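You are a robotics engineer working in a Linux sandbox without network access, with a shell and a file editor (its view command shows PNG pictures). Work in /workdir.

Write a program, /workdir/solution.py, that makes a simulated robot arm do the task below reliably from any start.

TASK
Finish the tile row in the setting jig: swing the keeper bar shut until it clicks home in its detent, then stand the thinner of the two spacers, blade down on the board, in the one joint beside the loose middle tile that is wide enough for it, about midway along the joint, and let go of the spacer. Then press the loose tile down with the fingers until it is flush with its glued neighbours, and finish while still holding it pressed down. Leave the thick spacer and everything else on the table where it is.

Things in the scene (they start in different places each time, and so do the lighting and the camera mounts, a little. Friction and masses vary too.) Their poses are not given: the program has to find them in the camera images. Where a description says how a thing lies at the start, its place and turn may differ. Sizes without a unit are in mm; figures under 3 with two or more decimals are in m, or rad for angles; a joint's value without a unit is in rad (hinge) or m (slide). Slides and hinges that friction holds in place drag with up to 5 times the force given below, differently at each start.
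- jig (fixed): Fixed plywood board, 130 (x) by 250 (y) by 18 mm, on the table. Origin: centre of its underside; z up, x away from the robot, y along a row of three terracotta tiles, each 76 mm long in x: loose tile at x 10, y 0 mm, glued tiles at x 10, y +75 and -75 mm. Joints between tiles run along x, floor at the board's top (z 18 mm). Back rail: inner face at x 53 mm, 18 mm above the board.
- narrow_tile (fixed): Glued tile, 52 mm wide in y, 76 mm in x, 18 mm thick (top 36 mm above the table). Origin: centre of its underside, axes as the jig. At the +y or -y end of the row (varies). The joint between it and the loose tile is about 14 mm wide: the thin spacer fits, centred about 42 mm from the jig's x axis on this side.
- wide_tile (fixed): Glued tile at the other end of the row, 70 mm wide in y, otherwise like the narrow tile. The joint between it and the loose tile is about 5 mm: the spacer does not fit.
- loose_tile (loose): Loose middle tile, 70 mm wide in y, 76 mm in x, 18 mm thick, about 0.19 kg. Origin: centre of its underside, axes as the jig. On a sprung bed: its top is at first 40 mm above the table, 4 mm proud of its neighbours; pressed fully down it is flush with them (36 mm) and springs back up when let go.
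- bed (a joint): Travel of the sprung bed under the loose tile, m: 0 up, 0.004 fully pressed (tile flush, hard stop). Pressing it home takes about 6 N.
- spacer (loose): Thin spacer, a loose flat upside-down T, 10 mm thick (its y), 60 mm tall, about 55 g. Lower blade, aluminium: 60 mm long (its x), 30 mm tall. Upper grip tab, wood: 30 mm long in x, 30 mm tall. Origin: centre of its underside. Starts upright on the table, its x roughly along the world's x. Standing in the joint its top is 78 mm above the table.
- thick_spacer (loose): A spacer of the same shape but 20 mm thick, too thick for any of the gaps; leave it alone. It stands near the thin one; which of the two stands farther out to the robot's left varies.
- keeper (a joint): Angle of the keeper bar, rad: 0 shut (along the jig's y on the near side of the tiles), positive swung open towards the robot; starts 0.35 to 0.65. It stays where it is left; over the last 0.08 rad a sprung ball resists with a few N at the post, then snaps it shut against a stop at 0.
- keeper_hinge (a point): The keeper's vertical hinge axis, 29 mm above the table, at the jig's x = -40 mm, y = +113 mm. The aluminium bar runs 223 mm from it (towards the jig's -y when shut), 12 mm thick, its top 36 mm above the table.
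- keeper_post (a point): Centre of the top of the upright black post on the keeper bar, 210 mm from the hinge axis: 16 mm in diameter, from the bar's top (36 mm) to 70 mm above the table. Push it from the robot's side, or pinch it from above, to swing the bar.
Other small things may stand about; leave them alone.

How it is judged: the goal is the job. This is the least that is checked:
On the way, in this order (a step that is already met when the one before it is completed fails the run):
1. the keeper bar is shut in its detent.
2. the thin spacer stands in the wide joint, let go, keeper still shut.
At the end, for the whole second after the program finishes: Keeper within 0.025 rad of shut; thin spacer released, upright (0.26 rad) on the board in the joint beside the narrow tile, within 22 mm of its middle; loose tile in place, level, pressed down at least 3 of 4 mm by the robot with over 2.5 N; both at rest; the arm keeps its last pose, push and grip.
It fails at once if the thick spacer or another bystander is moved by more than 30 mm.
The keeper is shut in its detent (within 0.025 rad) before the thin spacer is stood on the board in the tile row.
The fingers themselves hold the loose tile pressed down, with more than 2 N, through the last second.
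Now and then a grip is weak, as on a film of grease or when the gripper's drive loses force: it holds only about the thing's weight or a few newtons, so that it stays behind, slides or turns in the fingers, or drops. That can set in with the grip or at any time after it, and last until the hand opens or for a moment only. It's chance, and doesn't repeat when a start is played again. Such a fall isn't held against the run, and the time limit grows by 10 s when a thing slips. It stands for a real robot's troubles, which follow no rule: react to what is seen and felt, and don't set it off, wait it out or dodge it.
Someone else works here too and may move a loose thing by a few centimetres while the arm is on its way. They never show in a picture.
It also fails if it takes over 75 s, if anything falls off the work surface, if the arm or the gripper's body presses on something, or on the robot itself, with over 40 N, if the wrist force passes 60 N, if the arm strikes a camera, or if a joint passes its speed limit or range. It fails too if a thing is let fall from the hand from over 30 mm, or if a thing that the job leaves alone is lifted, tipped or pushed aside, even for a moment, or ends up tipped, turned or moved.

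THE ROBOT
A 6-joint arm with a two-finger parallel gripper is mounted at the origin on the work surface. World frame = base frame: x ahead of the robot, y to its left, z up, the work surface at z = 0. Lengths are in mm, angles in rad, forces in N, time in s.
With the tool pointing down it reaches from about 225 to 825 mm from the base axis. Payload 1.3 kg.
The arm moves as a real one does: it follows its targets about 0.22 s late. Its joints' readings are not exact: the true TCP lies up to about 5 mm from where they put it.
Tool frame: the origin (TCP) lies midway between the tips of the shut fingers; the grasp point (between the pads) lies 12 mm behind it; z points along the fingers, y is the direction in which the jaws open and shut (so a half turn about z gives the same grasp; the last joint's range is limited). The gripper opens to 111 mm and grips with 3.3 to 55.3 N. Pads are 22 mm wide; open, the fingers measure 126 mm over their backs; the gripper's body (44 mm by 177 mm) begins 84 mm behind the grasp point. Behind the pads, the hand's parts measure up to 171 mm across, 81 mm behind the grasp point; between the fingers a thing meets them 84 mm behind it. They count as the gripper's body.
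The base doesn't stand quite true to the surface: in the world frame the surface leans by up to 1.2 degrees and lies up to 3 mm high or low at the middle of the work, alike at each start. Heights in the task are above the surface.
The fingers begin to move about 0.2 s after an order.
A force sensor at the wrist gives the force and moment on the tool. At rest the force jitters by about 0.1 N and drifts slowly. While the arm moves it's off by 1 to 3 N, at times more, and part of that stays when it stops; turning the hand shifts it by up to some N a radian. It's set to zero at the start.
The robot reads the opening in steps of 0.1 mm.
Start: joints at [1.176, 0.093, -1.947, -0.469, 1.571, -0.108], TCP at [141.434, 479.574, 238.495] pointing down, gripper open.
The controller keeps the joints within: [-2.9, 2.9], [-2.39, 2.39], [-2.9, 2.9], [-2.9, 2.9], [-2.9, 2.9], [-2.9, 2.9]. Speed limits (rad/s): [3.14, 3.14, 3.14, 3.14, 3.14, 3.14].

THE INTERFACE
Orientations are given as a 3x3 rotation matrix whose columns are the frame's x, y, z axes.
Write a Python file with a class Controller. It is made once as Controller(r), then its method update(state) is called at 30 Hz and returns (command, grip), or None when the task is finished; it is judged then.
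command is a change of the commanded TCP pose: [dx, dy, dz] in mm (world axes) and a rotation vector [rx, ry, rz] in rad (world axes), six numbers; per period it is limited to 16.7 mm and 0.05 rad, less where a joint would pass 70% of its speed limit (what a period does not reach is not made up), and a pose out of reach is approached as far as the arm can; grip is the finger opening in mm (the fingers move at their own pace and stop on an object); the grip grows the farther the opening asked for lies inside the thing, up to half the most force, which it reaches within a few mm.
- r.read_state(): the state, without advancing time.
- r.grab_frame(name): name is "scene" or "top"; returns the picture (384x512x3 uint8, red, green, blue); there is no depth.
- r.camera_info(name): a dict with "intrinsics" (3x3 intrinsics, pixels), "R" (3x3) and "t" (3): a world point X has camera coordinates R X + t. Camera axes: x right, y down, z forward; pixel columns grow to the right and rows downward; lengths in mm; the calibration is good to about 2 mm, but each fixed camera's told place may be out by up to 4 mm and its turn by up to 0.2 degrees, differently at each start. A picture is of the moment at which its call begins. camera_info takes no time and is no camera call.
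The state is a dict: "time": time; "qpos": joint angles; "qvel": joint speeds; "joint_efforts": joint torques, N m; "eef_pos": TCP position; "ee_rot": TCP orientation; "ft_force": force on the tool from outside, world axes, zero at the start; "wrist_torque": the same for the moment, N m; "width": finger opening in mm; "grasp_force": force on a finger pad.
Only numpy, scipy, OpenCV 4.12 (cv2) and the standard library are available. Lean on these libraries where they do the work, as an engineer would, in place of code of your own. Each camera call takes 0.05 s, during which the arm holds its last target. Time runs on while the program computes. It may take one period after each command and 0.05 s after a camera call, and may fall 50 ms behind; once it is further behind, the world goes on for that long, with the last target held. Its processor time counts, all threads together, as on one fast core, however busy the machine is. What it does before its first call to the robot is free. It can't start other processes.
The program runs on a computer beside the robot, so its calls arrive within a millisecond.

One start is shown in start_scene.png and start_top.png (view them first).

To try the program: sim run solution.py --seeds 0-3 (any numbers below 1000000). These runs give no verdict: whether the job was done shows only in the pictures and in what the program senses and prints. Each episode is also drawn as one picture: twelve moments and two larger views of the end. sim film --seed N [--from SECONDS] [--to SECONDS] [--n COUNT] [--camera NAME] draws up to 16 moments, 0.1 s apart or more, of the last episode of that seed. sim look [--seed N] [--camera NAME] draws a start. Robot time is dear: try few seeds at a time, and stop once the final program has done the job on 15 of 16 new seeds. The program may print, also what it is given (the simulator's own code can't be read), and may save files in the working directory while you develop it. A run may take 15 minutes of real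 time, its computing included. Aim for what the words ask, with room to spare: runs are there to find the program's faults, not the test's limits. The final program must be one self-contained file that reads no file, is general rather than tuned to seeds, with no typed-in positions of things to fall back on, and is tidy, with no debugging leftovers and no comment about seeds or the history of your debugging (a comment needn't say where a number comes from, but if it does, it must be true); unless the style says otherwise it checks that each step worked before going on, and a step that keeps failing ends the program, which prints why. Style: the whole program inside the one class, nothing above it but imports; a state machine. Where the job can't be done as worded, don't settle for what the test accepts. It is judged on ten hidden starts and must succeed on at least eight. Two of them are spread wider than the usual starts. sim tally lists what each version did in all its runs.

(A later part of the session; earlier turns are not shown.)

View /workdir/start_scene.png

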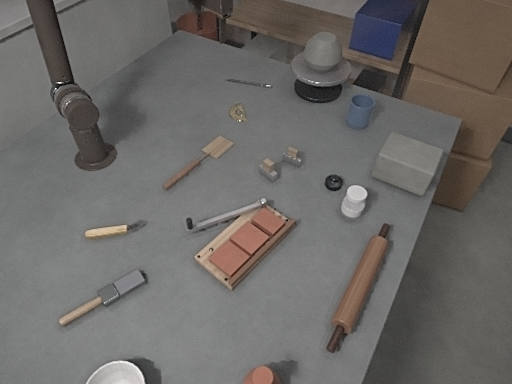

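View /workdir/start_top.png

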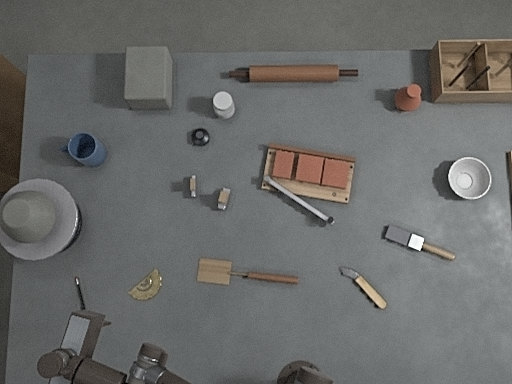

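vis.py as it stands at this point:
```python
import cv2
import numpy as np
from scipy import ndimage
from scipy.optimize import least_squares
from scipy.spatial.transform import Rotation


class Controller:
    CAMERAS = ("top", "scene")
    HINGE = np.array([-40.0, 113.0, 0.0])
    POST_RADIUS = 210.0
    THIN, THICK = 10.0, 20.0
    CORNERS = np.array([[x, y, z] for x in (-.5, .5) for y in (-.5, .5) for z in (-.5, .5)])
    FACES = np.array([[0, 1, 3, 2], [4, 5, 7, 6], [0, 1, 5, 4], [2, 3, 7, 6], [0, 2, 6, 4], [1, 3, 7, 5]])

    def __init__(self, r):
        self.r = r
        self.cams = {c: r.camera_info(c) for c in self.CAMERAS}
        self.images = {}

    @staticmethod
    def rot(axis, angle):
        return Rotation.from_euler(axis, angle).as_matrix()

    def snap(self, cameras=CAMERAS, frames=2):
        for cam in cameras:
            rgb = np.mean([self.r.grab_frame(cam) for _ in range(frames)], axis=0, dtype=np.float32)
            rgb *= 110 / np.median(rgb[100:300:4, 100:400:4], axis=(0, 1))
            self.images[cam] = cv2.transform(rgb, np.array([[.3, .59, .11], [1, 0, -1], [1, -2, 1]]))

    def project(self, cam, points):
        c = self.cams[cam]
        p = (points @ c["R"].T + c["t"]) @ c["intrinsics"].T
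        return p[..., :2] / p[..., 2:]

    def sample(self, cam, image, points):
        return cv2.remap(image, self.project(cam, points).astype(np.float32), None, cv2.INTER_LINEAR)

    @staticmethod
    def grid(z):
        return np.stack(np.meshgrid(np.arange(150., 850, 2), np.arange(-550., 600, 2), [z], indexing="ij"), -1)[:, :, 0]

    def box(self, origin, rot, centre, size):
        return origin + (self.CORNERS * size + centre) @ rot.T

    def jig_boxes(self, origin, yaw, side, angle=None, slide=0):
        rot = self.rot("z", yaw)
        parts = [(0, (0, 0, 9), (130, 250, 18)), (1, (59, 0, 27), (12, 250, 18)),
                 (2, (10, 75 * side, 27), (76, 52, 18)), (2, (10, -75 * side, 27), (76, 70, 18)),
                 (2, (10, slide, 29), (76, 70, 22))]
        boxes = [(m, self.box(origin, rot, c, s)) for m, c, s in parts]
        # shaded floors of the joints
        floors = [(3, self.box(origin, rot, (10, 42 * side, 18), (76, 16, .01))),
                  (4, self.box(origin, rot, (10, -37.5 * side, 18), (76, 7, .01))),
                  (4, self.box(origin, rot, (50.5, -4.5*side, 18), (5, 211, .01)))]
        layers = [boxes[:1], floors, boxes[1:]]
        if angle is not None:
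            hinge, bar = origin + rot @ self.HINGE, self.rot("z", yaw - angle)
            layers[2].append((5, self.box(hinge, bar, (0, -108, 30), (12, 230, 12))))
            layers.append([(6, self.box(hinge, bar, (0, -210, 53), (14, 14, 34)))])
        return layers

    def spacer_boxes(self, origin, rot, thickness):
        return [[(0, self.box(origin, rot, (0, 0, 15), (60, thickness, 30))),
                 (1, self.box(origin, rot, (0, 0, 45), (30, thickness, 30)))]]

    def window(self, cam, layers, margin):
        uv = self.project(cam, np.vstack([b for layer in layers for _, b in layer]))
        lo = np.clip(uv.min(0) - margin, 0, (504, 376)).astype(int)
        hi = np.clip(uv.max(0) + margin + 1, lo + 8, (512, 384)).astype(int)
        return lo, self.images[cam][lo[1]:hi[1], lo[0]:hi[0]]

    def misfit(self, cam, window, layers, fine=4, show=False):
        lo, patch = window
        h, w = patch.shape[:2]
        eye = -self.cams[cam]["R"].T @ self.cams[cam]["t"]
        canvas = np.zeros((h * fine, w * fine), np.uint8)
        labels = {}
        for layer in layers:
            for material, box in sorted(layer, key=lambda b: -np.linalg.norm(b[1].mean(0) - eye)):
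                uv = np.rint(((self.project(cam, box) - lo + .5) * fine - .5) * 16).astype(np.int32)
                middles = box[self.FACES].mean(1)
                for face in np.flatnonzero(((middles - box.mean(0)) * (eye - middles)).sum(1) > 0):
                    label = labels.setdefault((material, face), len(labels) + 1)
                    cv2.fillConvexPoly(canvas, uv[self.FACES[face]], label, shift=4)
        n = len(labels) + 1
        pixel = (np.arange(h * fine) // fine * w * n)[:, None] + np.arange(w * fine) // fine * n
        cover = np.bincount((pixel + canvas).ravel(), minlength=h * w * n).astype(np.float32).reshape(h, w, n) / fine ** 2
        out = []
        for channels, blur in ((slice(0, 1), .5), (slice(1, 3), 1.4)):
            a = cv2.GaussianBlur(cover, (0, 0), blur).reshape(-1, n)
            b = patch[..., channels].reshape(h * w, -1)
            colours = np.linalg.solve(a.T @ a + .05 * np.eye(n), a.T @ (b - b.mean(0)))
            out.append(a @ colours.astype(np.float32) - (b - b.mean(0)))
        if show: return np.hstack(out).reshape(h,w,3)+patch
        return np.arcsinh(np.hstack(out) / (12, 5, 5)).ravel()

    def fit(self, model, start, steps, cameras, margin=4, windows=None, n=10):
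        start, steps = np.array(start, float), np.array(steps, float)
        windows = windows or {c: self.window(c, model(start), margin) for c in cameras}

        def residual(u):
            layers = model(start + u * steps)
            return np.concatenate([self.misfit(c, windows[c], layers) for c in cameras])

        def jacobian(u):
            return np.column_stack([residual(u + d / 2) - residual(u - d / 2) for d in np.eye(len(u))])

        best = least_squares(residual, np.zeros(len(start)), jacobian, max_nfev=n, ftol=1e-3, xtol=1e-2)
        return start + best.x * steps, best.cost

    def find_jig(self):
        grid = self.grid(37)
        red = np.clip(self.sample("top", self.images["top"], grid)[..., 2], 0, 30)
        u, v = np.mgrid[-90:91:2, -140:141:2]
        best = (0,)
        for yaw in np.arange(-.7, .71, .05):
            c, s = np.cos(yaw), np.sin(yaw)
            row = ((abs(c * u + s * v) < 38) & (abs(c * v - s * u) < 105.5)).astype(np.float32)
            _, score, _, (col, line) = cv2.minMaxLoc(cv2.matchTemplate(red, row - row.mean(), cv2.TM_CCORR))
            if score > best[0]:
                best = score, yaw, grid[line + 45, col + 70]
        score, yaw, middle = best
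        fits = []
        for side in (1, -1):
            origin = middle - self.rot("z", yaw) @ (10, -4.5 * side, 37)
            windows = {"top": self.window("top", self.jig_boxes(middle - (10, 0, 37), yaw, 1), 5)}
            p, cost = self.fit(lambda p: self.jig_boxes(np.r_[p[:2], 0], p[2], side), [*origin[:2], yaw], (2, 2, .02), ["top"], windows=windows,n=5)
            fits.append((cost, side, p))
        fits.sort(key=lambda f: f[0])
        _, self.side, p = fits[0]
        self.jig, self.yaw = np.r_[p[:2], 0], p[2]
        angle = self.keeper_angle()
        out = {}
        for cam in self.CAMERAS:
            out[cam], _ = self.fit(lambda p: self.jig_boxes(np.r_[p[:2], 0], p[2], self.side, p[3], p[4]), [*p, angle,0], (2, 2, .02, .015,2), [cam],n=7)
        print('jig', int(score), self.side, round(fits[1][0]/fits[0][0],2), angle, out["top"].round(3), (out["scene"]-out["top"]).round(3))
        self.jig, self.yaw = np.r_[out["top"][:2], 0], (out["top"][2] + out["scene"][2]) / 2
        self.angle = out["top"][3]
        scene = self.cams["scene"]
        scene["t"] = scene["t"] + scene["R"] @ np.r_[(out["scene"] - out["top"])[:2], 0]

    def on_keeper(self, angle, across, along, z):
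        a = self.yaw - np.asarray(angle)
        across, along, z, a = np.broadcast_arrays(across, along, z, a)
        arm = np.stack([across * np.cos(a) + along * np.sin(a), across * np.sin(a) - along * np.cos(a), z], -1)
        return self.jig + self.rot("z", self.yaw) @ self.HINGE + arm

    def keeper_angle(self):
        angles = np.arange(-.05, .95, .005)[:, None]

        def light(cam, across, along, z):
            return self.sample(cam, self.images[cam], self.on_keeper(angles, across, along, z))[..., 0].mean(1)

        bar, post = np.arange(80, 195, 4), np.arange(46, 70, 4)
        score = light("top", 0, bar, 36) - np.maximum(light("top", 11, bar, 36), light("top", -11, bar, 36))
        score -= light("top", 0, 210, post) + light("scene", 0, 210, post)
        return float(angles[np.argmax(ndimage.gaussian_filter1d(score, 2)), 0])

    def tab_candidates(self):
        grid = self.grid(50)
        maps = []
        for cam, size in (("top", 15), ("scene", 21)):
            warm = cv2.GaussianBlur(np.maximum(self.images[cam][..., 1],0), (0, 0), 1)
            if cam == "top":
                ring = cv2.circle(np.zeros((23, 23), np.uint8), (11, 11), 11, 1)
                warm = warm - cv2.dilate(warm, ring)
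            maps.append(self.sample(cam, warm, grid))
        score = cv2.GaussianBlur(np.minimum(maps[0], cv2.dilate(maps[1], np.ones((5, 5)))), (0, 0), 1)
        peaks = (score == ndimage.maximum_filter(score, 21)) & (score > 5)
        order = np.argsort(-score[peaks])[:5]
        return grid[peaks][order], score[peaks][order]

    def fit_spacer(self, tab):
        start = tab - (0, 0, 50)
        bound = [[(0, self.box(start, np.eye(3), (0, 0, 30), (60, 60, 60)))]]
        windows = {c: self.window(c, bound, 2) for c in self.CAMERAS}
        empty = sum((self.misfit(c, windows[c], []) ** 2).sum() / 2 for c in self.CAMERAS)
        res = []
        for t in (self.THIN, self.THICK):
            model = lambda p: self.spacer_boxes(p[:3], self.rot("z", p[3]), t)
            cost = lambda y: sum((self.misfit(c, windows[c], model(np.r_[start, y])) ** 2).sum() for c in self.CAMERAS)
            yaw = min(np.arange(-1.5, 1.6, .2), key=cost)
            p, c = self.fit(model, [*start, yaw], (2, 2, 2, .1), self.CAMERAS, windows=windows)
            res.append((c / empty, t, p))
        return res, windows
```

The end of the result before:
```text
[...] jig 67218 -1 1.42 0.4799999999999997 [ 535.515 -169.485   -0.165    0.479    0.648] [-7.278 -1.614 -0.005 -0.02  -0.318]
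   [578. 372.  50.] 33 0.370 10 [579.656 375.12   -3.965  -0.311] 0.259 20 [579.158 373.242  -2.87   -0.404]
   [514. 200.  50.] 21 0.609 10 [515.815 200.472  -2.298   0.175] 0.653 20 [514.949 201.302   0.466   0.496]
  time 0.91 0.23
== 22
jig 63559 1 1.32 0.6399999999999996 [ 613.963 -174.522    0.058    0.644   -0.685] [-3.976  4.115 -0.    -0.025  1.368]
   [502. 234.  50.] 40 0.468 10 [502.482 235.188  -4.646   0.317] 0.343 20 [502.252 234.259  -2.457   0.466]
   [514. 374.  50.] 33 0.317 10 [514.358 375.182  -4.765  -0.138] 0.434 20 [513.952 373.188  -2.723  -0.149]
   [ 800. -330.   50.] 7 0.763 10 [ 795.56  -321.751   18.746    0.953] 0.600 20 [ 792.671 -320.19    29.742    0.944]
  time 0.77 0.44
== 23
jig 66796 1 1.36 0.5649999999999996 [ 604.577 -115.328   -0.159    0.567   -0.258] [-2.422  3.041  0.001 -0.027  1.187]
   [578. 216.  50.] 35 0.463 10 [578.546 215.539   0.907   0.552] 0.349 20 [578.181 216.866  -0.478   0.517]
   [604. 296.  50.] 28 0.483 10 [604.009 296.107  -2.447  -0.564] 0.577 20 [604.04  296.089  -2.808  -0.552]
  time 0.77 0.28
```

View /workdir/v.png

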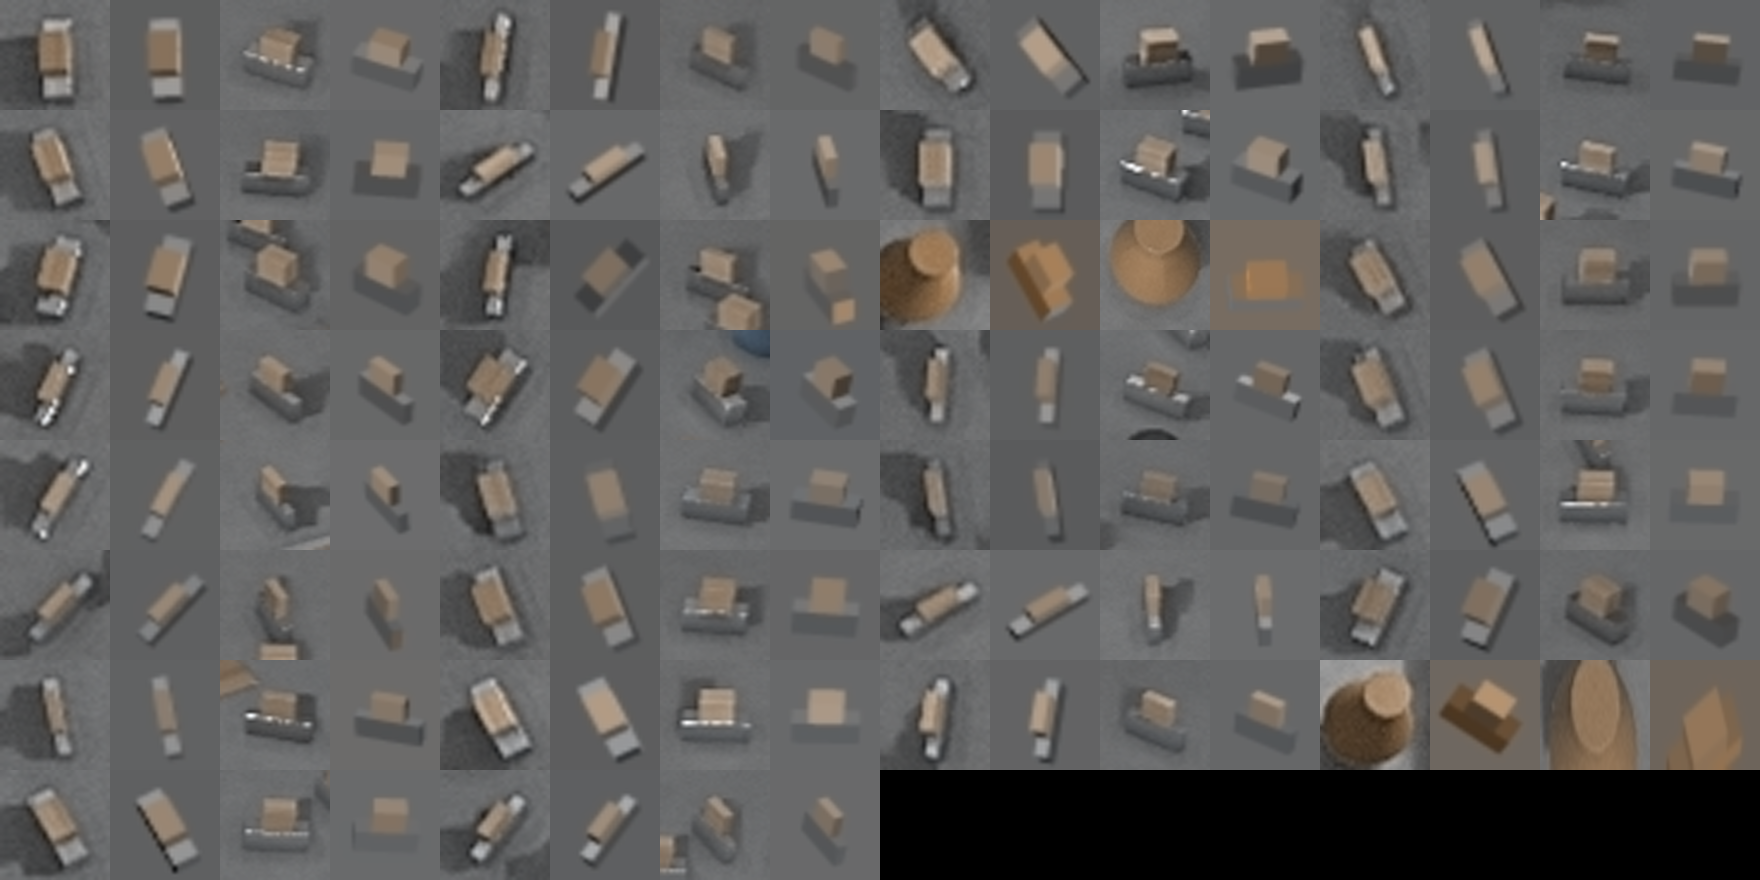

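```bash
cd /workdir; mkdir -p logs; sed -i 's/(out\["top"\]\[2\] + out\["scene"\]\[2\]) \/ 2/out["top"][2]/' vis.py; cat vis.py > exp.py; cat >> exp.py <<'E'

    def update(self, st):
        import pickle
        if not hasattr(self,'gen'):
            self.cmd=st['eef_pos'].copy(); self.cmd_rot=st['ee_rot'].copy(); self.grip=111; self.log=[]; self.pics=[]; self.gen=self.run(); self.tag=''
        self.s=st
        p,R=self.cmd.copy(),self.cmd_rot.copy()
        self.log.append(dict(st,cmd=p,cmd_rot=R,tag=self.tag))
        try: next(self.gen)
        except StopIteration:
            pickle.dump((self.log,self.pics),open('/workdir/logs/exp.pkl','wb')); return None
        return np.r_[self.cmd-p,Rotation.from_matrix(self.cmd_rot@R.T).as_rotvec()],self.grip
    def down(self,yaw): return self.rot('z',yaw)@np.diag([1,-1,-1.])
    def wait(self,t):
        for _ in range(round(t*30)): yield
    def move(self,p,R=None,speed=250):
        p0,R0=self.cmd.copy(),self.cmd_rot
        w=Rotation.from_matrix((R0 if R is None else R)@R0.T).as_rotvec()
        d=np.linalg.norm(p-p0)
        n=int(30*max(d/speed,np.linalg.norm(w)/.8,np.sqrt(d/200)))+1
        for i in range(1,n+1):
            u=.5-.5*np.cos(np.pi*i/n); self.cmd=p0+(p-p0)*u; self.cmd_rot=Rotation.from_rotvec(w*u).as_matrix()@R0; yield
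    def touch(self,d,dist,speed,F):
        f0=self.s['ft_force'].copy()
        for i in range(int(dist/speed*30)):
            if -(self.s['ft_force']-f0)@d>F: print('touch',self.tag,self.L(self.s['eef_pos']),self.L(self.cmd)); return True
            self.cmd=self.cmd+d*speed/30; yield
    def J(self,*p): return self.jig+self.rot('z',self.yaw)@p
    def L(self,p): return (self.rot('z',self.yaw).T@(p-self.jig)).round(2)
    def pic(self): self.pics.append({c:self.r.grab_frame(c) for c in self.CAMERAS})
    def run(self):
        self.snap(); self.find_jig(); self.grip=0; s=self.side; Z=np.array([0,0,1.]); Rj=self.rot('z',self.yaw)
        yield from self.wait(.3)
        yield from self.move(self.J(10,78*s,130),self.down(self.yaw))
        yield from self.move(self.J(10,78*s,50)); yield from self.wait(.7); self.pic()
        self.tag='z'; yield from self.touch(-Z,30,10,3); z=self.L(self.s['eef_pos'])[2]-36; yield from self.wait(.5); self.tag=''
        yield from self.move(self.cmd+12*Z); yield from self.move(self.J(10,124*s,46+z)); yield from self.move(self.J(10,124*s,28+z)); yield from self.wait(.5)
        self.tag='y'; yield from self.touch(-s*Rj[:,1],30,10,3); y=self.L(self.s['eef_pos'])[1]-108.5*s; yield from self.wait(.5); self.tag=''; self.pic()
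        yield from self.move(self.cmd+6*s*Rj[:,1]); yield from self.move(self.cmd+25*Z)
        yield from self.move(self.J(10,-127*s+y,53+z)); yield from self.move(self.J(10,-127*s+y,28+z)); yield from self.wait(.5)
        self.tag='y2'; yield from self.touch(s*Rj[:,1],30,10,3); yield from self.wait(.5); self.tag=''
        yield from self.move(self.cmd-6*s*Rj[:,1]); yield from self.move(self.cmd+70*Z)
        off=Rj@(0,y,z); a=self.angle+40/210
        yield from self.move(self.on_keeper(a,0,210,98)+off,self.down(self.yaw-self.angle+np.pi/2))
        yield from self.move(self.on_keeper(a,0,210,50)+off); yield from self.wait(.4); self.pic()
        f0=self.s['ft_force'].copy(); self.tag='k'
        while a>0.02 and np.linalg.norm(self.s['ft_force']-f0)<16:
            a-=(50 if a>.23 else 12)/210/30; self.cmd=self.on_keeper(a,0,210,50)+off; self.cmd_rot=self.down(self.yaw-min(self.angle,a-.07)+np.pi/2); yield
        print('keeper',self.L(self.s['eef_pos']),a); yield from self.wait(.4); self.tag=''
        yield from self.move(self.cmd-10*Rj[:,0]); yield from self.move(self.cmd+60*Z); yield from self.wait(.3); self.pic()
E
sim run exp.py --seeds 5; python3 -c "import matplotlib; print('mpl')"; ls pics | tail -3
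```

```text
seed 5: ran (28.26 s, 0.46 s of it while the program computed)
  peaks (forces smoothed over 0.04 s; joint_speed as a share of its limit): {'wrist_N': 25.24, 'joint_speed': 0.49}
  printed:
    jig 59900 -1 1.33 0.4949999999999997 [ 6.88739e+02  1.01480e+01 -8.50000e-02  5.11000e-01  8.39000e-01] [-0.01  -0.347 -0.003 -0.014 -1.02 ]
    touch z [  9.96 -72.83  38.31] [ 10.   -78.    30.33]
    touch y [   9.12 -110.42   34.49] [  10.   -109.33   30.31]
    touch y2 [  7.91 114.72  34.99] [ 10.   100.75  30.31]
    keeper [-56.19 -93.38  56.53] 0.04812887342814498
seed 5 drawn, picture: /workdir/pics/film_15_5.png
1 run
look_7.png
look_8.png
look_9.png
Traceback (most recent call last):
  File "<string>", line 1, in <module>
    import matplotlib; print('mpl')
    ^^^^^^^^^^^^^^^^^
ModuleNotFoundError: No module named 'matplotlib'
```

```bash
cd /workdir; python3 -c "
import pickle,numpy as np,cv2
from scipy.spatial.transform import Rotation as Ro
np.set_printoptions(suppress=True,precision=2,linewidth=200)
L,P=pickle.load(open('logs/exp.pkl','rb'))
for i,s in enumerate(L):
    if i%(3 if s['tag'] else 8)==0: print('%.2f'%s['time'],s['tag'],s['eef_pos'],s['eef_pos']-s['cmd'],s['ft_force'],Ro.from_matrix(s['ee_rot']@s['cmd_rot'].T).as_rotvec()*100,round(s['width'],1))
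cv2.imwrite('v.png',np.vstack([np.hstack([cv2.resize(p[c][y:y+230,170:370,::-1],None,fx=2.4,fy=2.4,interpolation=cv2.INTER_CUBIC) for p in P]) for c,y in (('scene',60),('top',70))]))
"
```

View /workdir/v.png

```text
0.00  [141.69 474.47 233.85] [0. 0. 0.] [0. 0. 0.] [0. 0. 0.] 111.2
0.93  [141.7  474.46 233.87] [ 0.01 -0.02  0.02] [-0.02 -0.19  0.05] [-0. -0. -0.] 105.8
1.19  [141.63 474.41 234.26] [-7.56  7.33  1.82] [-0.66 -0.05 -0.22] [0.1  0.08 1.82] 65.0
1.46  [150.97 467.12 235.68] [-24.59  26.05   8.22] [ 1.08 -0.49  0.18] [1.55 0.18 5.92] 22.6
1.73  [183.8  437.25 230.28] [-35.27  39.1   11.03] [ 0.19 -0.5   0.48] [ 1.59 -0.11  8.85] 0.4
1.99  [231.07 391.87 221.74] [-45.57  50.51  13.35] [0.55 0.01 1.5 ] [ 1.57 -0.34 11.57] 0.4
2.26  [291.18 333.74 210.66] [-53.    59.    15.01] [-0.11 -0.27 -0.47] [ 1.49 -0.62 13.52] 0.4
2.52  [359.93 266.74 201.5 ] [-56.95  63.71  19.57] [ 1.37 -0.97 -0.01] [ 1.63 -1.71 14.54] 0.4
2.79  [429.29 193.13 184.41] [-60.3   61.82  16.21] [2.55 0.06 0.48] [ 0.38 -1.22 14.55] 0.4
3.06  [500.7  121.37 171.43] [-56.43  56.68  15.97] [ 1.88 -1.25 -0.06] [-0.37 -1.27 13.57] 0.4
3.33  [567.21  52.43 160.29] [-47.49  44.52  15.69] [ 0.7  -0.83  2.23] [-0.66 -1.74 10.88] 0.4
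3.59  [620.75  -2.23 149.71] [-37.46  32.79  13.32] [ 0.96 -0.3  -0.24] [-0.9  -1.63  8.17] 0.4
3.86  [659.88 -42.32 141.93] [-24.7   18.7   10.51] [ 3.29 -1.16 -0.66] [-0.99 -1.59  4.81] 0.4
4.12  [682.74 -63.24 137.38] [-9.34  5.18  7.92] [ 1.87 -1.05 -0.11] [-0.65 -1.66  1.19] 0.4
4.39  [690.89 -64.57 127.43] [-1.19  3.85 34.13] [ 2.45 -0.98  0.67] [-0.14 -1.62  0.25] 0.4
4.66  [694.43 -65.03  88.98] [ 2.35  3.38 36.81] [ 3.13 -0.8  -0.62] [-0.15 -2.09  0.16] 0.4
4.92  [693.02 -64.62  59.78] [0.94 3.8  9.78] [ 1.86 -0.54 -0.82] [-0.04 -1.83  0.15] 0.4
5.19  [692.31 -64.43  55.76] [0.23 3.99 5.76] [ 2.35 -0.76  0.31] [-0.   -1.83  0.14] 0.4
5.56 z [691.83 -64.25  54.81] [-0.25  4.17  5.14] [ 2.64 -1.17  0.07] [ 0.03 -1.71  0.14] 0.4
5.66 z [691.9  -63.57  54.69] [-0.18  4.85  6.02] [ 2.28 -1.21 -0.09] [ 0.05 -1.72  0.24] 0.4
5.76 z [691.9  -63.3   54.15] [-0.18  5.12  6.48] [ 2.36 -1.13  0.09] [ 0.05 -1.71  0.28] 0.4
5.86 z [691.85 -63.2   53.28] [-0.23  5.22  6.61] [ 2.28 -1.3   0.56] [ 0.05 -1.69  0.29] 0.4
5.96 z [691.83 -63.18  52.33] [-0.25  5.24  6.66] [ 2.16 -0.9   0.41] [ 0.06 -1.68  0.29] 0.4
6.06 z [691.82 -63.18  51.33] [-0.26  5.24  6.67] [ 2.51 -0.94  0.14] [ 0.06 -1.68  0.29] 0.4
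6.16 z [691.84 -63.17  50.37] [-0.24  5.25  6.7 ] [ 2.41 -0.94  0.23] [ 0.05 -1.68  0.29] 0.4
6.26 z [691.84 -63.18  49.41] [-0.23  5.24  6.74] [ 2.28 -0.88 -0.01] [ 0.05 -1.69  0.29] 0.4
6.36 z [691.84 -63.18  48.39] [-0.24  5.24  6.72] [ 2.34 -0.91  0.08] [ 0.05 -1.68  0.29] 0.4
6.46 z [691.85 -63.18  47.39] [-0.23  5.24  6.72] [ 2.43 -0.72 -0.07] [ 0.06 -1.69  0.29] 0.4
6.56 z [691.83 -63.2   46.38] [-0.25  5.21  6.71] [ 2.33 -1.25  0.13] [ 0.05 -1.68  0.29] 0.4
6.66 z [691.85 -63.19  45.43] [-0.23  5.23  6.76] [ 2.81 -0.99  0.29] [ 0.05 -1.69  0.29] 0.4
6.76 z [691.83 -63.19  44.38] [-0.25  5.23  6.72] [ 2.24 -1.5   0.09] [ 0.05 -1.68  0.29] 0.4
6.86 z [691.85 -63.2   43.42] [-0.23  5.21  6.75] [ 2.38 -0.8  -0.15] [ 0.05 -1.69  0.29] 0.4
6.96 z [691.84 -63.19  42.41] [-0.24  5.23  6.74] [ 2.34 -0.88 -0.08] [ 0.05 -1.69  0.29] 0.4
7.06 z [691.83 -63.2   41.4 ] [-0.25  5.22  6.73] [ 2.08 -0.89  0.14] [ 0.06 -1.68  0.29] 0.4
7.16 z [691.82 -63.19  40.38] [-0.26  5.23  6.72] [ 1.88 -1.07  0.12] [ 0.05 -1.68  0.29] 0.4
7.26 z [691.84 -63.18  39.39] [-0.24  5.23  6.72] [ 2.13 -1.39  0.09] [ 0.05 -1.68  0.29] 0.4
7.36 z [691.84 -63.18  38.4 ] [-0.24  5.24  6.73] [ 2.07 -0.95  0.16] [ 0.05 -1.69  0.29] 0.4
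7.46 z [692.31 -63.21  38.4 ] [0.23 5.21 7.73] [ 1.35 -1.11  0.81] [ 0.02 -1.88  0.12] 0.4
7.56 z [692.69 -63.33  38.3 ] [0.61 5.09 7.96] [-0.19 -0.49  3.8 ] [-0.02 -2.02 -0.41] 0.4
7.66 z [692.9  -63.33  38.3 ] [0.82 5.09 7.96] [-1.85 -0.24  4.92] [-0.04 -2.1  -0.35] 0.4
7.76 z [693.33 -63.39  38.21] [1.25 5.03 7.88] [-2.26  0.1   9.6 ] [-0.05 -2.26 -0.38] 0.4
7.86 z [693.45 -63.38  38.37] [1.37 5.04 8.03] [ 0.41 -0.78  2.87] [-0.07 -2.32 -0.32] 0.4
7.96 z [693.47 -63.39  38.26] [1.39 5.03 7.93] [-2.02 -0.12  8.1 ] [-0.07 -2.32 -0.35] 0.4
8.22  [693.45 -63.41  38.29] [ 1.37  5.01 -3.58] [-0.49 -0.26  6.41] [-0.07 -2.3  -0.35] 0.4
8.49  [688.97 -62.74  38.32] [-1.36 26.2  -6.69] [ 2.47 -0.49 -0.26] [ 0.37 -0.53  1.18] 0.4
8.76  [687.21 -88.65  46.49] [-0.96 25.6  -1.82] [ 3.8  -1.07  0.87] [-0.11 -0.85  0.95] 0.4
9.03  [ 687.46 -107.55   50.72] [-0.72  6.7  18.69] [ 1.62 -0.54 -0.13] [ 0.81 -1.76  0.02] 0.4
9.29  [ 689.77 -111.71   42.24] [ 1.59  2.54 11.93] [ 2.19 -1.17  0.36] [-0.55 -2.33  0.11] 0.4
9.56  [ 689.24 -110.97   37.27] [1.07 3.28 6.96] [ 2.37 -1.05  0.29] [-0.26 -2.04  0.14] 0.4
9.66 y [ 688.42 -110.84   35.99] [0.19 2.75 5.68] [ 2.28 -1.14  0.51] [-0.16 -1.82  0.11] 0.4
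9.76 y [ 688.19 -110.42   35.58] [-0.12  2.17  5.27] [ 2.44 -0.76  0.4 ] [-0.06 -1.78  0.13] 0.4
9.86 y [ 687.96 -110.29   35.28] [-0.44  1.31  4.97] [ 2.4  -0.98  0.34] [-0.06 -1.73  0.15] 0.4
9.96 y [ 688.05 -108.65   35.12] [-0.44  1.95  4.81] [ 2.12 -0.77 -0.05] [ 0.01 -1.72  0.2 ] 0.4
10.06 y [ 688.11 -107.21   34.96] [-0.46  2.4   4.65] [ 2.47 -1.31  0.11] [ 0.02 -1.69  0.24] 0.4
10.16 y [ 688.19 -105.87   34.86] [-0.46  2.73  4.55] [ 2.32 -0.99 -0.03] [ 0.03 -1.67  0.27] 0.4
10.26 y [ 688.25 -104.66   34.76] [-0.49  2.95  4.45] [ 2.31 -1.31 -0.27] [ 0.04 -1.65  0.28] 0.4
10.36 y [ 688.31 -103.58   34.65] [-0.51  3.04  4.34] [ 2.25 -1.02 -0.  ] [ 0.05 -1.64  0.29] 0.4
10.46 y [ 688.41 -102.52   34.58] [-0.5   3.1   4.27] [ 2.1  -0.76 -0.07] [ 0.07 -1.64  0.29] 0.4
10.56 y [ 688.48 -101.51   34.52] [-0.51  3.11  4.21] [ 2.15 -0.95  0.07] [ 0.07 -1.63  0.29] 0.4
10.66 y [ 688.52 -100.76   34.46] [-0.56  2.86  4.15] [ 2.37 -0.98 -0.18] [-0.02 -1.61  0.27] 0.4
10.76 y [ 688.51 -100.74   34.47] [-0.65  1.89  4.16] [ 2.54 -1.75  0.12] [-0.13 -1.6   0.14] 0.4
10.86 y [ 688.46 -100.69   34.47] [-0.79  0.94  4.16] [ 2.13 -2.38  0.17] [-0.28 -1.57 -0.53] 0.4
10.96 y [ 688.47 -100.66   34.5 ] [-0.86 -0.03  4.19] [ 2.24 -3.36  0.49] [-0.48 -1.55 -0.47] 0.4
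11.06 y [ 688.45 -100.64   34.49] [-0.96 -1.01  4.18] [ 2.52 -4.52  0.39] [-0.68 -1.52 -0.53] 0.4
11.16 y [ 688.45 -100.62   34.51] [-0.96 -0.98  4.2 ] [ 2.73 -5.59  0.02] [-0.83 -1.51 -0.59] 0.4
11.26 y [ 688.46 -100.62   34.53] [-0.96 -0.98  4.22] [ 2.71 -6.52  0.08] [-0.92 -1.51 -0.62] 0.4
11.36 y [ 688.46 -100.61   34.54] [-0.96 -0.97  4.23] [ 2.8  -6.69 -0.05] [-0.95 -1.5  -0.63] 0.4
11.46 y [ 688.45 -100.61   34.52] [-0.97 -0.97  4.21] [ 2.79 -6.74 -0.06] [-0.96 -1.5  -0.63] 0.4
11.56 y [ 688.45 -100.62   34.51] [-0.97 -0.98  4.2 ] [ 2.83 -6.75 -0.01] [-0.96 -1.5  -0.63] 0.4
11.79  [ 688.46 -100.6    34.54] [-0.58  3.52  4.23] [ 2.68 -6.74  0.03] [-0.96 -1.5  -0.62] 0.4
12.06  [ 688.46 -100.61   34.53] [ -0.45   5.01 -10.06] [ 2.98 -6.64 -0.03] [-0.96 -1.5  -0.49] 0.4
12.32  [685.92 -89.3   43.23] [ -3.4   11.47 -12.08] [ 1.63 -0.32  1.  ] [ 2.29 -0.63  0.37] 0.4
12.59  [687.7  -90.29  56.37] [ -6.32 -44.55   1.06] [ 1.35 -5.56  0.08] [-0.63 -1.08 -0.77] 0.4
12.86  [695.43 -21.69  59.69] [ -6.1  -64.08   4.38] [ 2.9  -0.68 -0.66] [ 0.25 -1.59 -0.2 ] 0.4
13.12  [704.84  64.14  67.65] [ -2.87 -50.77  12.34] [ 2.08  0.46 -1.15] [ 0.21 -2.76  0.16] 0.4
13.39  [707.5  133.16  66.67] [-1.82 -0.76 13.35] [ 1.57 -0.3   0.53] [ 0.94 -2.53  1.4 ] 0.4
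13.66  [708.55 139.39  51.9 ] [-0.78  5.46 21.08] [ 2.02 -1.27 -0.16] [ 0.62 -1.53  0.33] 0.4
13.93  [711.97 134.91  38.88] [2.64 0.98 8.57] [ 2.24 -0.66  0.43] [ 0.27 -2.05 -0.39] 0.4
14.19  [710.11 138.16  35.93] [0.78 4.24 5.62] [ 2.09 -0.38  0.22] [ 0.36 -1.82  0.04] 0.4
14.26 y2 [709.66 139.29  35.67] [0.4  6.03 5.36] [ 2.38 -0.78 -0.28] [ 0.36 -1.78  0.2 ] 0.4
14.36 y2 [709.29 139.57  35.38] [0.11 7.31 5.07] [ 2.31 -0.97  0.03] [ 0.27 -1.74  0.27] 0.4
14.46 y2 [709.05 138.88  35.  ] [-0.05  7.61  4.69] [ 2.28 -0.96 -0.08] [ 0.19 -1.69  0.2 ] 0.4
14.56 y2 [708.92 136.78  34.65] [-0.1   6.51  4.34] [ 2.26 -1.18  0.58] [-0.67 -1.73  0.33] 0.4
14.66 y2 [708.55 136.7   34.23] [-0.38  7.42  3.92] [ 2.23 -0.85  0.11] [-0.59 -1.66  0.45] 0.4
14.76 y2 [708.06 137.57  33.86] [-0.79  9.29  3.55] [ 2.29 -0.69  0.37] [-0.26 -1.57  0.62] 0.4
14.86 y2 [707.78 137.77  33.5 ] [-0.97 10.49  3.19] [ 2.23 -1.02  0.27] [ 0.56 -1.43  0.56] 0.4
14.96 y2 [707.88 135.1   33.13] [-0.79  8.82  2.82] [ 2.29 -0.73  0.4 ] [ 0.18 -1.42  0.44] 0.4
15.06 y2 [708.03 131.66  32.79] [-0.56  6.37  2.48] [ 2.03 -0.3   0.04] [-0.61 -1.46  0.35] 0.4
15.16 y2 [707.92 130.48  32.44] [-0.59  6.18  2.13] [ 1.98 -0.8   0.05] [-0.48 -1.39  0.28] 0.4
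15.26 y2 [707.72 129.74  32.08] [-0.7   6.44  1.77] [ 1.63 -0.76  0.04] [-0.31 -1.32  0.27] 0.4
15.36 y2 [707.55 128.86  31.75] [-0.78  6.56  1.44] [ 2.2  -0.91 -0.22] [-0.2  -1.26  0.26] 0.4
15.46 y2 [707.25 128.    31.52] [-1.    6.69  1.21] [ 2.01 -0.8  -0.27] [-0.14 -1.19  0.26] 0.4
15.56 y2 [707.64 127.17  32.89] [-0.52  6.86  2.58] [ 1.82 -0.8  -0.27] [-0.07 -1.41  0.25] 0.4
15.66 y2 [707.85 126.34  33.97] [-0.23  7.02  3.66] [ 2.3  -1.15 -0.13] [-0.02 -1.57  0.27] 0.4
15.76 y2 [707.8  125.39  34.41] [-0.19  7.07  4.1 ] [ 1.98 -0.75 -0.29] [ 0.01 -1.62  0.26] 0.4
15.86 y2 [707.77 124.42  34.71] [-0.14  7.1   4.4 ] [ 2.41 -1.02 -0.07] [ 0.02 -1.65  0.27] 0.4
15.96 y2 [707.68 123.88  34.84] [-0.15  7.55  4.53] [ 1.85 -0.66 -0.14] [ 0.22 -1.65  0.27] 0.4
16.06 y2 [707.52 123.84  34.93] [-0.22  8.51  4.62] [ 2.07 -1.01  0.07] [ 0.61 -1.63  0.29] 0.4
16.16 y2 [707.39 123.81  34.99] [-0.26  9.48  4.68] [ 2.24 -0.68 -0.16] [ 1.05 -1.6   0.29] 0.4
16.26 y2 [707.31 123.8   35.02] [-0.26 10.46  4.71] [ 3.33 -0.06 -0.56] [ 0.92 -1.67  0.46] 0.4
16.36 y2 [706.73 123.97  35.1 ] [-0.75 11.63  4.79] [ 2.21 -0.89  0.17] [ 0.32 -1.68  0.82] 0.4
16.46 y2 [706.39 123.95  34.97] [-1.01 12.61  4.66] [ 2.76 -0.37 -0.36] [ 0.39 -1.64  0.93] 0.4
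16.56 y2 [706.37 123.85  34.96] [-0.95 13.5   4.65] [ 3.21  1.13 -0.76] [ 0.8  -1.65  0.9 ] 0.4
16.66 y2 [706.34 123.79  34.99] [-0.92 14.11  4.68] [ 3.47  3.01 -0.81] [ 1.14 -1.66  0.93] 0.4
16.76 y2 [706.34 123.73  35.04] [-0.92 14.04  4.73] [ 4.03  4.69 -1.17] [ 1.45 -1.67  0.95] 0.4
16.86 y2 [706.32 123.72  35.05] [-0.93 14.04  4.74] [ 4.33  5.   -1.21] [ 1.55 -1.69  0.99] 0.4
16.96 y2 [706.31 123.72  35.05] [-0.95 14.04  4.74] [ 4.38  5.17 -1.4 ] [ 1.56 -1.69  1.02] 0.4
17.06 y2 [706.33 123.7   35.07] [-0.93 14.02  4.76] [ 4.46  5.18 -1.37] [ 1.56 -1.7   1.03] 0.4
17.39  [706.34 123.7   35.08] [-1.42  8.04  2.66] [ 4.39  5.29 -1.32] [ 1.56 -1.71  0.85] 0.4
17.66  [704.92 112.78  42.01] [ -2.85  -2.88 -29.38] [ 1.14  0.07 -1.28] [-0.36 -0.9  -0.48] 0.4
17.93  [706.63 120.56  84.17] [ -1.14   4.9  -16.14] [ 2.51 -0.45 -0.2 ] [ 0.14 -1.67  0.35] 0.4
18.19  [707.15 112.89 104.68] [18.3  10.57  4.37] [ 2.93 -0.62  1.31] [-0.09 -2.17 -8.81] 0.4
18.46  [678.47 107.26 107.31] [39.14 39.89  7.  ] [ 3.47 -0.72  0.83] [  0.9   -1.85 -18.98] 0.4
18.73  [627.99  65.28 108.16] [49.88 41.09  7.85] [ 1.59 -0.79  0.32] [  0.66  -1.82 -24.23] 0.4
18.99  [570.21  19.75 108.7 ] [41.63 30.51  8.39] [ 1.26  1.08 -0.98] [  0.64  -1.59 -18.94] 0.4
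19.26  [527.38 -10.37 108.81] [17.72 13.73  8.5 ] [ 1.51 -1.01  0.47] [ 0.63 -1.35 -6.46] 0.4
19.52  [513.78 -18.95 105.82] [ 4.11  5.16 32.02] [-0.15 -0.75 -0.09] [ 0.83 -1.87  0.35] 0.4
19.79  [511.98 -19.66  76.88] [ 2.31  4.45 24.57] [ 1.4   0.68 -0.03] [ 1.   -1.73  1.02] 0.4
20.06  [510.56 -19.24  60.94] [0.9  4.87 8.63] [ 0.16 -0.29 -0.36] [ 1.29 -1.24  0.66] 0.4
20.36 k [509.71 -19.12  57.47] [-3.53  8.49  5.16] [ 0.68 -0.28  0.36] [ 1.46 -0.87  0.39] 0.4
20.46 k [509.32 -20.12  56.23] [-7.58 10.9   3.92] [ 0.72 -0.05  0.04] [ 1.51 -0.63  0.22] 0.4
20.56 k [510.61 -22.36  55.22] [-10.02  11.98   2.91] [ 0.54 -0.08  0.56] [ 1.53 -0.41  0.24] 0.4
20.66 k [514.94 -25.61  55.93] [-9.5  11.96  3.62] [ 0.36 -0.67  0.23] [ 1.5  -0.59  0.23] 0.4
20.76 k [519.22 -28.88  56.33] [-9.12 11.84  4.02] [ 0.77 -0.5  -0.44] [ 1.51 -0.67  0.23] 0.4
20.86 k [523.38 -32.12  56.58] [-8.92 11.64  4.27] [ 0.87 -0.06  0.57] [ 1.51 -0.7  -1.92] 0.4
20.96 k [527.46 -35.27  56.7 ] [-8.87 11.45  4.39] [ 0.8  -0.53  1.03] [ 1.51 -0.7  -3.46] 0.4
21.06 k [531.36 -38.11  56.65] [-9.08 11.46  4.34] [ 0.38 -0.07  0.36] [ 1.6  -0.63 -4.21] 0.4
21.16 k [535.39 -41.05  56.63] [-9.22 11.28  4.32] [ 0.35 -0.32  0.76] [ 1.61 -0.59 -4.52] 0.4
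21.26 k [539.53 -44.02  56.67] [-9.31 10.96  4.36] [0.64 0.54 0.99] [ 1.58 -0.56 -4.64] 0.4
21.36 k [543.76 -46.9   56.72] [-9.38 10.64  4.41] [1.11 0.97 0.71] [ 1.57 -0.53 -4.7 ] 0.4
21.46 k [548.04 -49.66  56.76] [-9.45 10.33  4.45] [ 0.3  -0.27 -0.23] [ 1.55 -0.51 -4.72] 0.4
21.56 k [552.35 -52.31  56.79] [-9.56 10.03  4.48] [-0.94  0.01  0.46] [ 1.54 -0.47 -4.73] 0.4
21.66 k [556.74 -54.84  56.82] [-9.64  9.74  4.51] [-0.28 -0.92  0.12] [ 1.54 -0.44 -4.73] 0.4
21.76 k [561.15 -57.27  56.86] [-9.75  9.44  4.55] [-0.07 -1.18  0.7 ] [ 1.54 -0.41 -4.74] 0.4
21.86 k [565.68 -59.39  56.88] [-9.79  9.36  4.57] [ 0.21 -0.42  0.33] [ 1.59 -0.39 -4.73] 0.4
21.96 k [570.22 -61.5   56.92] [-9.87  9.16  4.61] [-0.24 -0.54  0.45] [ 1.61 -0.36 -4.73] 0.4
22.06 k [574.8  -63.49  56.92] [-9.95  8.98  4.61] [-0.46 -0.72  0.  ] [ 1.63 -0.32 -4.72] 0.4
22.16 k [579.43 -65.39  56.91] [-10.02   8.77   4.6 ] [-0.17 -0.12  0.04] [ 1.64 -0.28 -4.72] 0.4
22.26 k [584.08 -67.16  56.92] [-10.12   8.58   4.61] [-0.49 -0.03  1.14] [ 1.65 -0.24 -4.71] 0.4
22.36 k [588.74 -68.87  56.95] [-6.6   7.24  4.64] [-0.51  0.05  0.76] [ 1.65 -0.24 -2.97] 0.4
22.46 k [592.13 -70.04  56.94] [-4.36  6.43  4.63] [-0.39 -0.6   0.39] [ 1.66 -0.22 -1.85] 0.4
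22.56 k [594.28 -70.8   56.96] [-3.36  6.02  4.65] [-0.43 -1.22  0.21] [ 1.66 -0.2  -1.31] 0.4
22.66 k [595.82 -71.3   56.96] [-2.96  5.86  4.65] [-0.67 -0.39  0.36] [ 1.66 -0.18 -1.08] 0.4
22.76 k [597.12 -71.62  56.94] [-2.82  5.88  4.63] [-0.25 -0.6   0.42] [ 1.67 -0.17 -0.97] 0.4
22.86 k [598.35 -72.    56.95] [-2.73  5.83  4.64] [-0.63 -0.34  0.04] [ 1.67 -0.16 -0.94] 0.4
22.96 k [599.55 -72.34  56.96] [-2.69  5.81  4.65] [-0.84 -0.24  0.05] [ 1.67 -0.15 -0.92] 0.4
23.06 k [600.7  -72.69  56.94] [-2.7   5.78  4.63] [-0.35 -0.55 -0.17] [ 1.68 -0.14 -0.92] 0.4
23.16 k [601.87 -73.04  56.95] [-2.69  5.73  4.64] [-1.22 -0.63 -0.02] [ 1.67 -0.13 -0.92] 0.4
23.26 k [603.01 -73.36  56.94] [-2.71  5.72  4.63] [-1.15 -0.56  0.34] [ 1.67 -0.12 -0.92] 0.4
23.36 k [604.19 -73.69  56.96] [-2.69  5.69  4.65] [-0.73 -0.79  0.57] [ 1.67 -0.12 -0.93] 0.4
23.46 k [605.35 -73.96  56.95] [-2.7   5.71  4.64] [-0.73 -0.41  0.42] [ 1.68 -0.11 -0.93] 0.4
23.56 k [606.5  -74.23  56.93] [-2.72  5.73  4.62] [-1.14 -0.55  0.12] [ 1.69 -0.09 -0.93] 0.4
23.66 k [607.67 -74.53  56.93] [-2.71  5.7   4.62] [-1.09 -0.63 -0.27] [ 1.68 -0.08 -0.93] 0.4
23.76 k [608.83 -74.8   56.92] [-2.72  5.7   4.61] [-0.97 -0.91  0.01] [ 1.69 -0.07 -0.92] 0.4
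23.86 k [609.63 -74.99  56.9 ] [-3.1   5.78  4.59] [-2.95 -0.17  1.44] [ 1.69  0.02 -1.98] 0.4
23.96 k [610.82 -75.27  56.92] [-3.07  5.76  4.61] [-3.36 -0.59  2.07] [ 1.69  0.02 -1.89] 0.4
24.06 k [612.09 -75.6   56.93] [-2.97  5.67  4.62] [-2.61 -0.27  1.69] [ 1.68  0.01 -1.57] 0.4
24.16 k [613.41 -75.91  56.94] [-2.83  5.61  4.63] [-2.7  -1.    1.45] [ 1.68 -0.01 -1.35] 0.4
24.26 k [614.7  -76.19  56.96] [-2.72  5.56  4.65] [-2.3  -0.44  1.36] [ 1.68 -0.03 -1.21] 0.4
24.36 k [615.96 -76.47  56.97] [-2.63  5.51  4.66] [-2.25 -0.49  0.95] [ 1.67 -0.03 -1.11] 0.4
24.46 k [617.21 -76.74  57.  ] [-2.57  5.47  4.69] [-1.54 -0.24  0.7 ] [ 1.67 -0.05 -1.05] 0.4
24.56 k [618.42 -76.96  57.01] [-2.53  5.47  4.7 ] [-1.31 -0.62  0.42] [ 1.68 -0.04 -1.01] 0.4
24.66 k [619.61 -77.19  57.  ] [-2.53  5.45  4.69] [-1.05 -0.57  0.37] [ 1.69 -0.04 -0.99] 0.4
24.76 k [620.8  -77.41  57.02] [-2.52  5.43  4.71] [-0.55 -0.64 -0.17] [ 1.72 -0.04 -0.97] 0.4
24.86 k [621.93 -77.33  56.89] [-2.58  5.7   4.58] [-0.45 -0.65  0.01] [ 1.81 -0.01 -0.96] 0.4
24.96 k [623.09 -77.56  56.91] [-2.59  5.67  4.6 ] [-0.04 -0.19  0.12] [ 1.83 -0.01 -0.96] 0.4
25.06 k [624.27 -77.83  56.94] [-2.61  5.58  4.63] [-0.21 -0.08 -0.28] [ 1.83  0.   -0.96] 0.4
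25.16 k [624.56 -77.96  56.76] [-3.5   5.62  4.45] [-4.25 -0.16  3.09] [ 1.82  0.22 -1.  ] 0.4
25.26 k [624.71 -78.04  56.64] [-4.54  5.72  4.33] [-9.05  1.22  6.56] [ 1.81  0.45 -1.04] 0.4
25.36 k [624.82 -78.13  56.53] [-5.62  5.79  4.22] [-13.13   1.87   9.78] [ 1.73  0.7  -1.06] 0.4
25.46 k [624.91 -78.2   56.47] [-5.53  5.72  4.16] [-17.19   2.34  12.5 ] [ 1.65  0.94 -0.53] 0.4
25.56 k [624.96 -78.24  56.41] [-5.48  5.68  4.1 ] [-19.18   2.6   14.1 ] [ 1.63  1.09 -0.19] 0.4
25.66 k [624.95 -78.25  56.39] [-5.48  5.66  4.08] [-20.02   2.69  14.75] [ 1.61  1.16 -0.02] 0.4
25.76 k [624.96 -78.26  56.39] [-5.48  5.66  4.08] [-20.45   2.52  14.96] [1.62 1.19 0.05] 0.4
26.02  [624.92 -78.28  56.37] [4.45 4.79 3.55] [-18.16   2.1   15.11] [1.6  1.04 0.18] 0.4
26.29  [622.63 -78.    60.13] [  2.16   5.07 -24.94] [-0.55 -0.56 -0.86] [1.73 0.59 0.37] 0.4
26.56  [618.41 -77.1   93.26] [ -2.07   5.97 -19.05] [ 0.41 -0.21 -0.6 ] [1.82 0.88 0.36] 0.4
26.82  [619.4  -77.71 113.12] [-1.07  5.36  0.81] [-0.68 -0.7   0.3 ] [1.73 0.4  0.29] 0.4
```

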